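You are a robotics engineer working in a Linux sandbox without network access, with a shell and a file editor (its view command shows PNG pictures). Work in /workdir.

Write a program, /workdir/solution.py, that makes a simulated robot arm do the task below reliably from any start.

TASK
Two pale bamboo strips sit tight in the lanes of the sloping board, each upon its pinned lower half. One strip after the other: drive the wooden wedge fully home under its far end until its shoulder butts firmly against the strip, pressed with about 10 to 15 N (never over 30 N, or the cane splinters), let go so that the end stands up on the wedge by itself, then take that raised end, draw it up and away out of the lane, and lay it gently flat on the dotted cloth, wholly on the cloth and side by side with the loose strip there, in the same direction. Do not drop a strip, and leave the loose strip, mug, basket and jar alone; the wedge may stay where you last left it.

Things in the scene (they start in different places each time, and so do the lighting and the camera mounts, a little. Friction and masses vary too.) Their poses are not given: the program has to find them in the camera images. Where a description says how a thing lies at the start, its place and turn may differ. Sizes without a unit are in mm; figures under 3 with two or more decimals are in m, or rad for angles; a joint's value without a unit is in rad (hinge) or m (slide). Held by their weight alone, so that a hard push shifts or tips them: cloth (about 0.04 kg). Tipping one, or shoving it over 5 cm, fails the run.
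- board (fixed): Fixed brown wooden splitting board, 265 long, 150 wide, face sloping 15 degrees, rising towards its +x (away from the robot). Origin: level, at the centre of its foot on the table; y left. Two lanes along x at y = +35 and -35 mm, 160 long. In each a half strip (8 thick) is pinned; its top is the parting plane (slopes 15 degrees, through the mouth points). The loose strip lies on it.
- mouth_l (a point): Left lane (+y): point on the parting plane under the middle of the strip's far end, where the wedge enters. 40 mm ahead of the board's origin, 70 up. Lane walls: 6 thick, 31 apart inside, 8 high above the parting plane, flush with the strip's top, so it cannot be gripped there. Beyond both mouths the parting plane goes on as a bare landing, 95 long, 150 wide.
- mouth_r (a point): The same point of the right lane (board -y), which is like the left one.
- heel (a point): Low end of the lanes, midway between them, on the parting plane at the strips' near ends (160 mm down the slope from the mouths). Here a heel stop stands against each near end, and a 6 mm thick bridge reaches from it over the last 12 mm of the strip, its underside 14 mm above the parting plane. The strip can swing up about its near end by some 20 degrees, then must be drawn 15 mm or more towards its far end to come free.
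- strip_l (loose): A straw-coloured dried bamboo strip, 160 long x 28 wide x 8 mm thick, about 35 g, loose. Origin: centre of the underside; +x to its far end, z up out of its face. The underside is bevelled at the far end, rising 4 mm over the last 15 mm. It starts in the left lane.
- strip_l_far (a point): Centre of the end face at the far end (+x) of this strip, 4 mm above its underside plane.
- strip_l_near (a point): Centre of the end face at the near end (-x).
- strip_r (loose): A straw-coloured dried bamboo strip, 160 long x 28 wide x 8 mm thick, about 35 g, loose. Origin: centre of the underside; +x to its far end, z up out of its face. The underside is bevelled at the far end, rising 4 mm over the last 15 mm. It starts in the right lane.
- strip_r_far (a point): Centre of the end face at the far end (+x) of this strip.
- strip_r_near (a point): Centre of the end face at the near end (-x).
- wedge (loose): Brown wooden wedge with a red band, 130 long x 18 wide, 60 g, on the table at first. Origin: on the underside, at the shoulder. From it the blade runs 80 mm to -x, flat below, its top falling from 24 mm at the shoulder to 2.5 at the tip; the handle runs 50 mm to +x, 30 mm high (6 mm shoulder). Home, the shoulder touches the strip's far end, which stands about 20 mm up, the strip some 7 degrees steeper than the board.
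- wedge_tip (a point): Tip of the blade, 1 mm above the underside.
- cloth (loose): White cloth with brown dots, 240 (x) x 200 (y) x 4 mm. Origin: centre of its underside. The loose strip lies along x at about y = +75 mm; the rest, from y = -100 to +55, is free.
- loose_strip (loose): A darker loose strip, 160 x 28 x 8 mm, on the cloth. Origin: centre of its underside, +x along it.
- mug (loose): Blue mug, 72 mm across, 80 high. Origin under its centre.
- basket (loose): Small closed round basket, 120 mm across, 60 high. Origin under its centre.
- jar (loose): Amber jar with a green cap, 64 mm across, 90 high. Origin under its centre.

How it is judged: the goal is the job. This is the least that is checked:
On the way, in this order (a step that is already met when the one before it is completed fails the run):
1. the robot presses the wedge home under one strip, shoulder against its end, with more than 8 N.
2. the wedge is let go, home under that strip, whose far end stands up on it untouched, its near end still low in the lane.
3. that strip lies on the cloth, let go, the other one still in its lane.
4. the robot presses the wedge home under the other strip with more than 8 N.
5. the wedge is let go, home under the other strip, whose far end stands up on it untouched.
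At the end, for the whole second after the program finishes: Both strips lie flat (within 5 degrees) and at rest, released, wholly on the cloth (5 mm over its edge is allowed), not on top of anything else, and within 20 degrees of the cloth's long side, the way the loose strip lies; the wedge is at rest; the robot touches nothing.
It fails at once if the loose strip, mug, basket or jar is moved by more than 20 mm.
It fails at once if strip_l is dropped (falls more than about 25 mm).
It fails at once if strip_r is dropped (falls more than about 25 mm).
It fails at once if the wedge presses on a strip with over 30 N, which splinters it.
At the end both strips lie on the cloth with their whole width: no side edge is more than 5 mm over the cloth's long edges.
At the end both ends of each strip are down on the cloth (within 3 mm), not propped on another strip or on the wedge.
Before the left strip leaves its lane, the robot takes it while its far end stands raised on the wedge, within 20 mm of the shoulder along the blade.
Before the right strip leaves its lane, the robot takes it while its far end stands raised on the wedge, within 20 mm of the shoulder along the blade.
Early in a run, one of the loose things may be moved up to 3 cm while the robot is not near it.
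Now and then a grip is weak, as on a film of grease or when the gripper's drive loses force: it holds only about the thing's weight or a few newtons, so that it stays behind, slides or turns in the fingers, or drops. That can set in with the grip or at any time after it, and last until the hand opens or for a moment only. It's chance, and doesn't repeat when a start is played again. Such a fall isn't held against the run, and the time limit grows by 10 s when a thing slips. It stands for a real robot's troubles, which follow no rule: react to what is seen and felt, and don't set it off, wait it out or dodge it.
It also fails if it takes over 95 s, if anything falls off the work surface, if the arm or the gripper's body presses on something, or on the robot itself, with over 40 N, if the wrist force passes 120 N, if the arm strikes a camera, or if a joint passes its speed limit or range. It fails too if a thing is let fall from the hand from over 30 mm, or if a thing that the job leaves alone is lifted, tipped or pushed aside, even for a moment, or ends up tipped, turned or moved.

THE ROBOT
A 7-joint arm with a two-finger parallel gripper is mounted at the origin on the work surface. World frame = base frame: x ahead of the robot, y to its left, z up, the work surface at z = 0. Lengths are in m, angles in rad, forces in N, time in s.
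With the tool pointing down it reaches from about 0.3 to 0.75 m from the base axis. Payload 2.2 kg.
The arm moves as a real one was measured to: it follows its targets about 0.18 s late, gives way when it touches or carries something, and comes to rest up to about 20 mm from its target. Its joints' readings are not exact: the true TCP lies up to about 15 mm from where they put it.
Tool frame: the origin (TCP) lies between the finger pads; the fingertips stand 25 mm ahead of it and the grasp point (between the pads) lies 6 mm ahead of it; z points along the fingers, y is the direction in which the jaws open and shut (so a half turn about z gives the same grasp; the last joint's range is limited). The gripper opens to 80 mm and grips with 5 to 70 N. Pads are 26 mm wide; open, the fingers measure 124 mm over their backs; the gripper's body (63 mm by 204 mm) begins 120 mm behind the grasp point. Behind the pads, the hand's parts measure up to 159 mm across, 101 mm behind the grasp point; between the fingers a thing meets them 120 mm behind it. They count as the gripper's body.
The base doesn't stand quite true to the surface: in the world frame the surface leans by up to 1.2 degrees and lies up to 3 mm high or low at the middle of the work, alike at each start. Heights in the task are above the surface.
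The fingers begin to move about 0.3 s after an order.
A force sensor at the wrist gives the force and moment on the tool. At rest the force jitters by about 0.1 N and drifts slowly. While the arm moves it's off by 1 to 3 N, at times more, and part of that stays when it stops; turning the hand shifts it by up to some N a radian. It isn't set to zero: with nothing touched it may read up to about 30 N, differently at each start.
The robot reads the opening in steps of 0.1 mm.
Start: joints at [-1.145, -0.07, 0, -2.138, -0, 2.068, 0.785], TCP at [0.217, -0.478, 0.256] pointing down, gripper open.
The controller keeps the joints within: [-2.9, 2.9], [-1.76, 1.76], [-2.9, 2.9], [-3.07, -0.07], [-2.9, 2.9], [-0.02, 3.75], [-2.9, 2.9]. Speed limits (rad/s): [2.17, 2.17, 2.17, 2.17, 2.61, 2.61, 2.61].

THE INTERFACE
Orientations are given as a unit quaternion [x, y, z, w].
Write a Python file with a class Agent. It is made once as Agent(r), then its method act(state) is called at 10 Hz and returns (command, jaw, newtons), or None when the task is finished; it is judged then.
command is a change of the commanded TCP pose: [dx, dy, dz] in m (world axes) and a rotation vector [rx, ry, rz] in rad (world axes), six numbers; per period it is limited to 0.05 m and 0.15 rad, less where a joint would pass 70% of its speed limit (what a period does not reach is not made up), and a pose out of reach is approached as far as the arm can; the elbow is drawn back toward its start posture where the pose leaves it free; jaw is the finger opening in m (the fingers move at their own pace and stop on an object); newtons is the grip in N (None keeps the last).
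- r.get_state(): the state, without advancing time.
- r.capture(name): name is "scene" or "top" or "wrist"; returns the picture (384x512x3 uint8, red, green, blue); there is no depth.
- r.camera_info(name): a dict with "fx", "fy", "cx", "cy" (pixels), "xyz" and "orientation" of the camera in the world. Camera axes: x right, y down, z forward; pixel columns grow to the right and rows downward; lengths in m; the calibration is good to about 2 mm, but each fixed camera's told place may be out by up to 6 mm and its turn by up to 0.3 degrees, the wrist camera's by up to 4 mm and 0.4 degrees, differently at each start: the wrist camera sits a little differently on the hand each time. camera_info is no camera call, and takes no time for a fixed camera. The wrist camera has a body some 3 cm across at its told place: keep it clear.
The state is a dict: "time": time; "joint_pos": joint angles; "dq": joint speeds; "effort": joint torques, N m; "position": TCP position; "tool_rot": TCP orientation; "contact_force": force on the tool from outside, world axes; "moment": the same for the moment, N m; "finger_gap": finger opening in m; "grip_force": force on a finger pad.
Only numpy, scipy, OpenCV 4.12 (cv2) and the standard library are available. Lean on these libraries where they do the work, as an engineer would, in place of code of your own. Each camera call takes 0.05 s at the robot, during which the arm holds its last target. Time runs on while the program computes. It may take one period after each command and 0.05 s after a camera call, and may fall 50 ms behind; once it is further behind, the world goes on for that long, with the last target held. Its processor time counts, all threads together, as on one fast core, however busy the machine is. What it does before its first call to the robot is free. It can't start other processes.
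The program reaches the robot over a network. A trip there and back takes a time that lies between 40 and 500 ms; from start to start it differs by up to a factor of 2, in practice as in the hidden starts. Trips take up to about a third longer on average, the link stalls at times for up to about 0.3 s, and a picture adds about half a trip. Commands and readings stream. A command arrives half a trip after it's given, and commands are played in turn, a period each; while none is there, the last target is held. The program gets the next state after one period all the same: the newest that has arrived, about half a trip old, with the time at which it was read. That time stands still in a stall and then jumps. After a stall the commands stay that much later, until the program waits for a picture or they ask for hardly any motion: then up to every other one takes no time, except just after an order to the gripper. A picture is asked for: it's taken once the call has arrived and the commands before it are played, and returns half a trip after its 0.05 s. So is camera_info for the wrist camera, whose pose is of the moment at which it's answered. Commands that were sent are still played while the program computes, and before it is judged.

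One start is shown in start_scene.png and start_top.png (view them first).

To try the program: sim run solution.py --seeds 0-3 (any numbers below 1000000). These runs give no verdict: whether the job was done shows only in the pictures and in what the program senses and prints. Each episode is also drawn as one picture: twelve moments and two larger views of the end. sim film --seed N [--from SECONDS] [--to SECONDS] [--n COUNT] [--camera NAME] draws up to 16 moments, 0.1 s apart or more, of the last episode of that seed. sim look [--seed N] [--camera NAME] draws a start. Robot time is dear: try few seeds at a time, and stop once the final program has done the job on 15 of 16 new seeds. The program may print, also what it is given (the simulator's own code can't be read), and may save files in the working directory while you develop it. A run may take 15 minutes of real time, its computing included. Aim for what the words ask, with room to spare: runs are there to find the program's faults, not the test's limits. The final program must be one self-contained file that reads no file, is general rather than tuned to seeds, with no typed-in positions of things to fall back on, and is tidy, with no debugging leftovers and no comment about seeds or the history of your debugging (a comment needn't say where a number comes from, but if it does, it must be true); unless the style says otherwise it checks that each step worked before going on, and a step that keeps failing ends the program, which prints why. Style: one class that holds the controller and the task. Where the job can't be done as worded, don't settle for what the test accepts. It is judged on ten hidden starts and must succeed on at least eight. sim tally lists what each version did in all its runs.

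View /workdir/start_scene.png

View /workdir/start_top.png

```bash
cd /workdir; ls -la; sim --help; sim run --help; sim look --help; sim film --help; nproc; python3 -V
```

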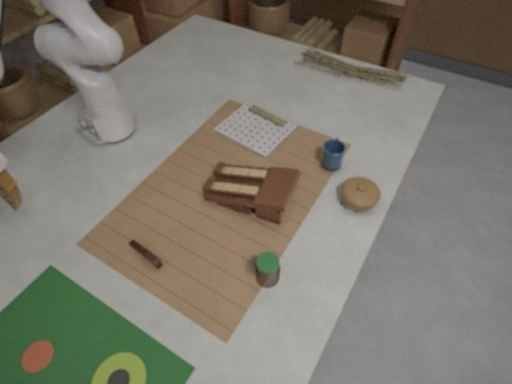

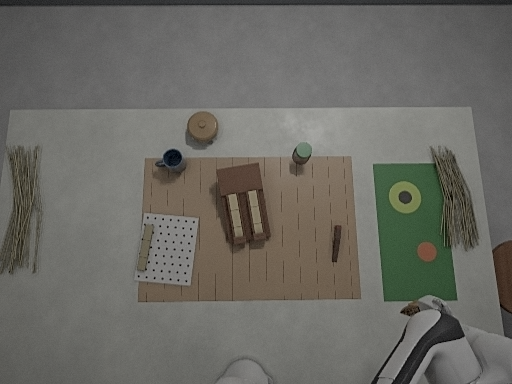

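```text
total 500
drwxr-xr-x  3 agent agent   4096 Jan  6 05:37 .
drwxr-xr-x 23 root  root    4096 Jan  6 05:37 ..
drwxr-xr-x  2 agent agent   4096 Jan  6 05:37 pics
-rw-r--r--  1 agent agent 248599 Jan  1  1970 start_scene.png
-rw-r--r--  1 agent agent 249134 Jan  1  1970 start_top.png
usage: sim [-h] {run,look,film,tally} ...

positional arguments:
  {run,look,film,tally}

options:
  -h, --help            show this help message and exit
usage: sim run [-h] [--seeds SEEDS] [--film] program

positional arguments:
  program

options:
  -h, --help     show this help message and exit
  --seeds SEEDS
  --film
usage: sim look [-h] [--seed SEED] [--camera CAMERA]

options:
  -h, --help       show this help message and exit
  --seed SEED
  --camera CAMERA
usage: sim film [-h] [--seed SEED] [--from START] [--to STOP] [--n N]
                [--camera CAMERA]

options:
  -h, --help       show this help message and exit
  --seed SEED
  --from START
  --to STOP
  --n N
  --camera CAMERA
4
Python 3.13.15
```

```bash
cd /workdir; for s in 0 1 2 3 4 5; do sim look --seed $s --camera top; done; sim look --seed 0 --camera wrist; ls pics; sim tally; python3 -c "import matplotlib"
```

```text
picture: /workdir/pics/look_1.png
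picture: /workdir/pics/look_2.png
picture: /workdir/pics/look_3.png
picture: /workdir/pics/look_4.png
picture: /workdir/pics/look_5.png
picture: /workdir/pics/look_6.png
picture: /workdir/pics/look_7.png
look_1.png
look_2.png
look_3.png
look_4.png
look_5.png
look_6.png
look_7.png
no runs yet
Traceback (most recent call last):
  File "<string>", line 1, in <module>
    import matplotlib
ModuleNotFoundError: No module named 'matplotlib'
```

```bash
cd /workdir; python3 -c "
import cv2,numpy as np
ims=[cv2.resize(cv2.imread(f'pics/look_{i}.png')[90:330,100:400],None,fx=2,fy=2,interpolation=cv2.INTER_CUBIC) for i in range(1,7)]
cv2.imwrite('m.png',np.vstack([np.hstack(ims[:3]),np.hstack(ims[3:])]))"
```

View /workdir/m.png

View /workdir/pics/look_7.png

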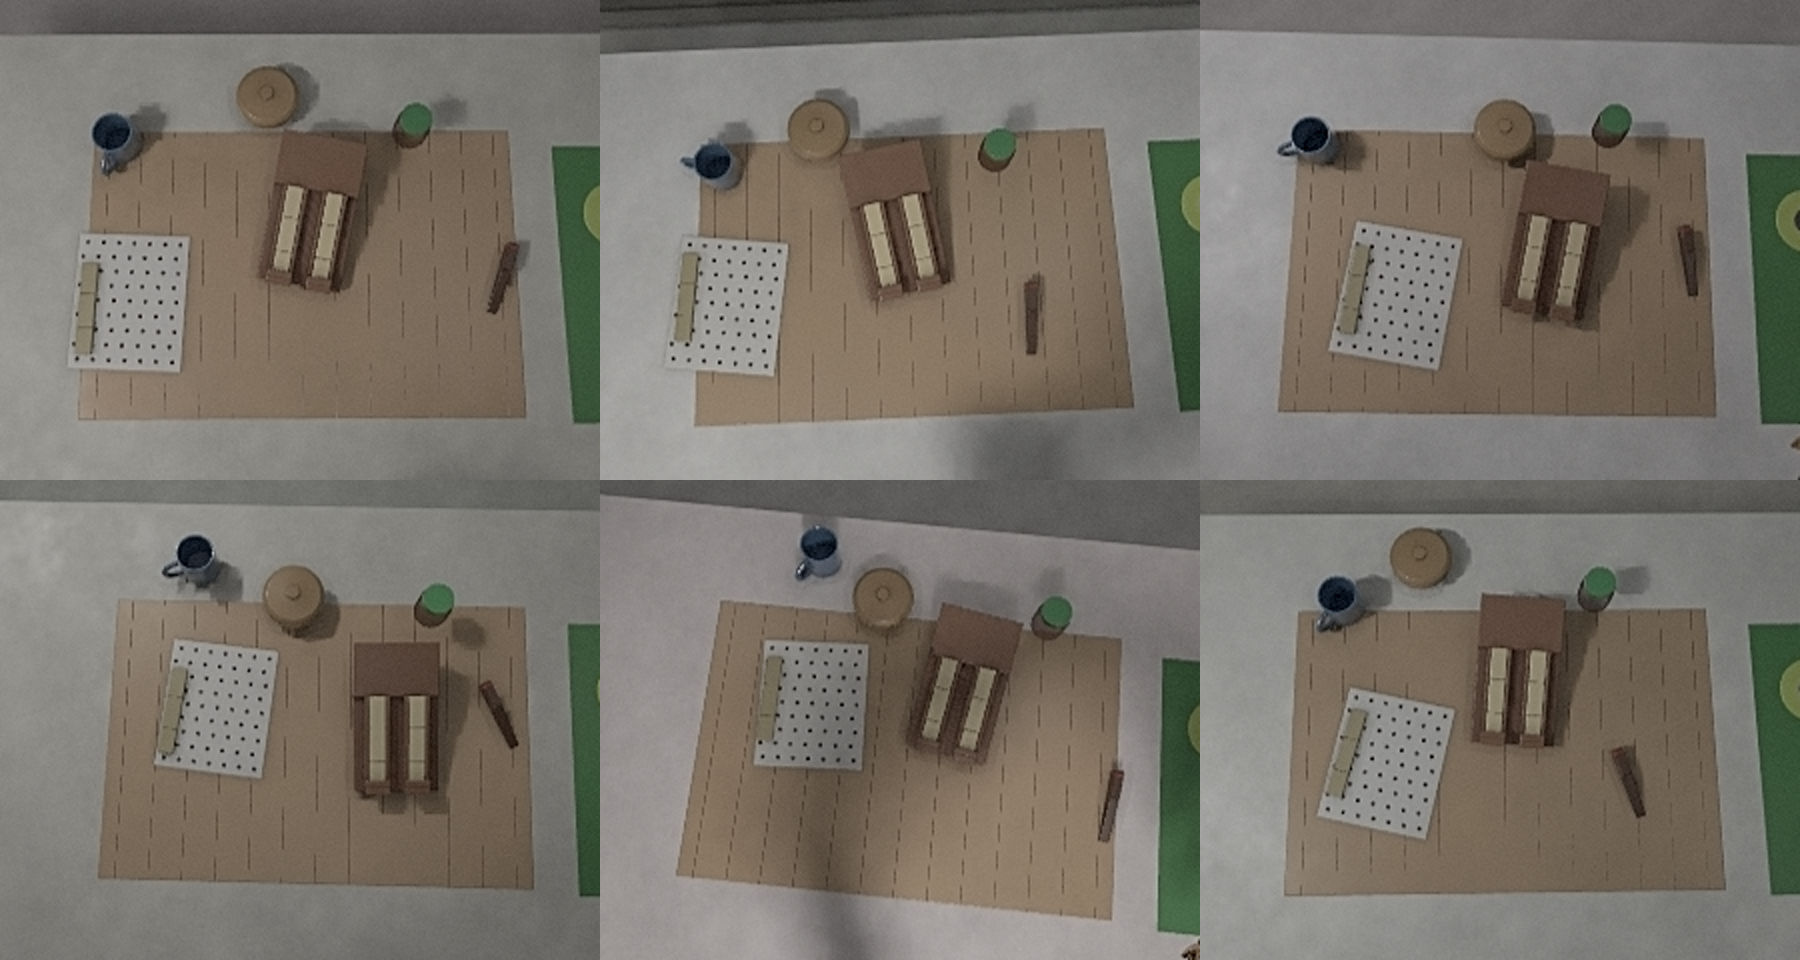

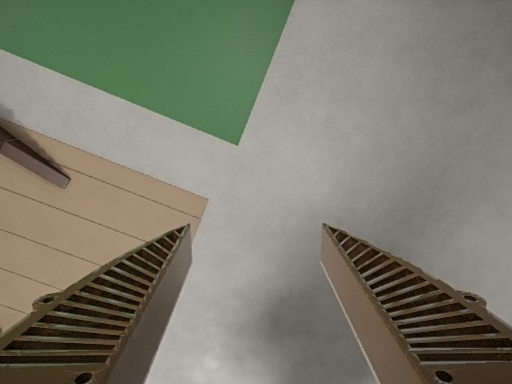

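```bash
cd /workdir; mkdir -p d; cat > p0.py <<'E'
import pickle,time,numpy as np
class Agent:
    def __init__(s,r):
        s.r=r
    def act(s,st):
        r=s.r; d={'st':st}
        print(st)
        for c in ['top','scene','wrist']:
            im=r.capture(c); t=r.get_state()['time']; ci=r.camera_info(c); d[c]=(im,ci); print(c,t,r.get_state()['time'],ci)
        pickle.dump(d,open('d/p0_%d.pkl'%(time.time_ns()),'wb'))
        return None
E
sim run p0.py --seeds 0-3; ls d pics
```

```text
seed 0: ran (1.91 s)
  peaks (forces smoothed over 0.04 s; joint_speed as a share of its limit): {'wrist_N': 0.04, 'joint_speed': 0.0}
  printed:
    {'time': 0.0, 'joint_pos': array([-1.14500110e+00, -7.06147279e-02,  2.21523840e-06, -2.14106221e+00,
           -6.25290855e-08,  2.06793839e+00,  7.85002059e-01]), 'dq': array([-0.00300445, -0.00167015, -0.00249786, -0.0007014 ,  0.00142497,
            0.00486155,  0.00064718]), 'effort': array([  0.18750499, -27.6214845 ,   0.18180338,  23.05289615,
             0.57134198,   2.48301965,   0.04059365]), 'position': array([ 0.21637919, -0.47708509,  0.25494597]), 'tool_rot': array([ 8.40548356e-01, -5.41735071e-01, -1.05456566e-03, -6.79540950e-04]), 'contact_force': array([ 2.75406841,  4.98089638, -8.32307144]), 'moment': array([ 0.14918283, -0.01412132,  0.03889946]), 'grip_force': 0.0, 'finger_gap': 0.080528}
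    top 0.1333 0.1333 {'fx': 328.59965321830055, 'fy': 328.59965321830055, 'cx': 252.4540386004089, 'cy': 192.8021237386917, 'xyz': array([ 0.42321959, -0.03085696,  1.19606802]), 'orientation': array([-0.70150358,  0.7069748 , -0.06198083,  0.06509785])}
    scene 0.2667 0.2667 {'fx': 354.32195970150013, 'fy': 354.32195970150013, 'cx': 254.0873506332687, 'cy': 188.74858408836803, 'xyz': array([ 0.9864544 , -0.57115981,  0.88574989]), 'orientation': array([ 0.9026041 ,  0.26811019, -0.0988119 , -0.32196114])}
    wrist 0.4833 0.5667 {'fx': 318.75937202718325, 'fy': 318.75937202718325, 'cx': 252.1792760523707, 'cy': 197.31510174778265, 'xyz': array([ 0.24657402, -0.54505497,  0.41373534]), 'orientation': array([-0.20888427,  0.9695944 ,  0.12448756, -0.02751213])}
seed 1: ran (1.76 s)
  peaks (forces smoothed over 0.04 s; joint_speed as a share of its limit): {'wrist_N': 0.04, 'joint_speed': 0.0}
  printed:
    {'time': 0.0, 'joint_pos': array([-1.14499974e+00, -7.06134827e-02,  3.20376402e-07, -2.14106356e+00,
            3.21293878e-07,  2.06794198e+00,  7.84999373e-01]), 'dq': array([-0.00256077, -0.00054337,  0.00329077,  0.00192337,  0.00180583,
            0.00255852,  0.00151642]), 'effort': array([  0.19134955, -27.59287729,   0.19555592,  23.08694984,
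             0.59682493,   2.49400682,   0.04014574]), 'position': array([ 0.21637918, -0.47708553,  0.254945  ]), 'tool_rot': array([ 8.40548890e-01, -5.41734243e-01, -1.05401834e-03, -6.79470675e-04]), 'contact_force': array([ 0.65542326, -4.97118727, -2.15222664]), 'moment': array([ 0.01109892, -0.00889738,  0.00525492]), 'grip_force': 0.0, 'finger_gap': 0.080528}
    top 0.1 0.1 {'fx': 328.59965321830055, 'fy': 328.59965321830055, 'cx': 252.4540386004089, 'cy': 192.8021237386917, 'xyz': array([ 0.40596834, -0.02043004,  1.21740839]), 'orientation': array([-0.68849018,  0.71912325, -0.06226851,  0.07046745])}
    scene 0.2417 0.2417 {'fx': 354.32195970150013, 'fy': 354.32195970150013, 'cx': 254.0873506332687, 'cy': 188.74858408836803, 'xyz': array([ 0.98878558, -0.59230937,  0.84719834]), 'orientation': array([ 0.89757112,  0.26048589, -0.09898949, -0.34163471])}
    wrist 0.3833 0.4333 {'fx': 318.75937202718325, 'fy': 318.75937202718325, 'cx': 252.1792760523707, 'cy': 197.31510174778265, 'xyz': array([ 0.24657902, -0.54505322,  0.4137285 ]), 'orientation': array([-0.20888417,  0.9695944 ,  0.12448769, -0.02751202])}
seed 2: ran (2.02 s)
  peaks (forces smoothed over 0.04 s; joint_speed as a share of its limit): {'wrist_N': 0.04, 'joint_speed': 0.0}
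  printed:
    {'time': 0.0, 'joint_pos': array([-1.14499791e+00, -7.06134362e-02,  1.19425300e-06, -2.14106233e+00,
           -1.15696574e-06,  2.06794307e+00,  7.85000279e-01]), 'dq': array([ 0.00192097,  0.00066718,  0.00183316, -0.00291333,  0.00143128,
            0.0010104 ,  0.00057855]), 'effort': array([ 1.86988902e-01, -2.76191355e+01,  1.52800167e-01,  2.30525841e+01,
            5.79179230e-01,  2.48496118e+00,  9.65042382e-03]), 'position': array([ 0.21638051, -0.4770858 ,  0.25494564]), 'tool_rot': array([ 8.40549569e-01, -5.41733193e-01, -1.05343424e-03, -6.78282485e-04]), 'contact_force': array([-0.20870775, -1.71118886, -7.20191561]), 'moment': array([ 0.04755129, -0.10273718,  0.02152654]), 'grip_force': 0.0, 'finger_gap': 0.080528}
    top 0.2333 0.2333 {'fx': 328.59965321830055, 'fy': 328.59965321830055, 'cx': 252.4540386004089, 'cy': 192.8021237386917, 'xyz': array([ 0.41746141, -0.00351113,  1.22269639]), 'orientation': array([ 0.70990735, -0.69824506,  0.07164693, -0.05789738])}
    scene 0.4083 0.4083 {'fx': 354.32195970150013, 'fy': 354.32195970150013, 'cx': 254.0873506332687, 'cy': 188.74858408836803, 'xyz': array([ 1.00559057, -0.56490449,  0.87133076]), 'orientation': array([ 0.90344083,  0.26737646, -0.10577768, -0.31798675])}
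    wrist 0.5833 0.675 {'fx': 318.75937202718325, 'fy': 318.75937202718325, 'cx': 252.1792760523707, 'cy': 197.31510174778265, 'xyz': array([ 0.24658644, -0.54505602,  0.41372098]), 'orientation': array([-0.20888441,  0.96959435,  0.12448768, -0.02751211])}
seed 3: ran (1.92 s)
  peaks (forces smoothed over 0.04 s; joint_speed as a share of its limit): {'wrist_N': 0.04, 'joint_speed': 0.0}
  printed:
    {'time': 0.0, 'joint_pos': array([-1.14499923e+00, -7.06136807e-02, -1.62832904e-07, -2.14106249e+00,
            2.14999284e-06,  2.06794127e+00,  7.85000707e-01]), 'dq': array([ 3.37228433e-04,  1.26599386e-03, -5.83852666e-04, -2.20690538e-03,
           -3.86645875e-05, -1.59059859e-03,  1.82879182e-04]), 'effort': array([  0.21603269, -27.6069192 ,   0.16773568,  23.02645849,
             0.57843549,   2.50156553,   0.04611619]), 'position': array([ 0.21637964, -0.47708558,  0.25494554]), 'tool_rot': array([ 8.40548300e-01, -5.41735159e-01, -1.05334192e-03, -6.80009450e-04]), 'contact_force': array([2.4187343 , 0.14230567, 0.52282977]), 'moment': array([-0.00471137, -0.0358183 ,  0.01350265]), 'grip_force': 0.0, 'finger_gap': 0.080528}
    top 0.1333 0.1333 {'fx': 328.59965321830055, 'fy': 328.59965321830055, 'cx': 252.4540386004089, 'cy': 192.8021237386917, 'xyz': array([ 0.43050044, -0.0203147 ,  1.22333468]), 'orientation': array([ 0.7127046 , -0.69722526,  0.04876531, -0.05959058])}
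    scene 0.3167 0.3167 {'fx': 354.32195970150013, 'fy': 354.32195970150013, 'cx': 254.0873506332687, 'cy': 188.74858408836803, 'xyz': array([ 1.00482914, -0.58035365,  0.8725088 ]), 'orientation': array([ 0.90137448,  0.27059381, -0.10208139, -0.32230797])}
    wrist 0.5 0.5833 {'fx': 318.75937202718325, 'fy': 318.75937202718325, 'cx': 252.1792760523707, 'cy': 197.31510174778265, 'xyz': array([ 0.24657824, -0.54505699,  0.41373108]), 'orientation': array([-0.20888427,  0.96959439,  0.12448764, -0.02751204])}
4 run
d:
p0_1799215571047168331.pkl
p0_1799215571131691536.pkl
p0_1799215571154976355.pkl
p0_1799215571367265942.pkl

pics:
look_1.png
look_2.png
look_3.png
look_4.png
look_5.png
look_6.png
look_7.png
```

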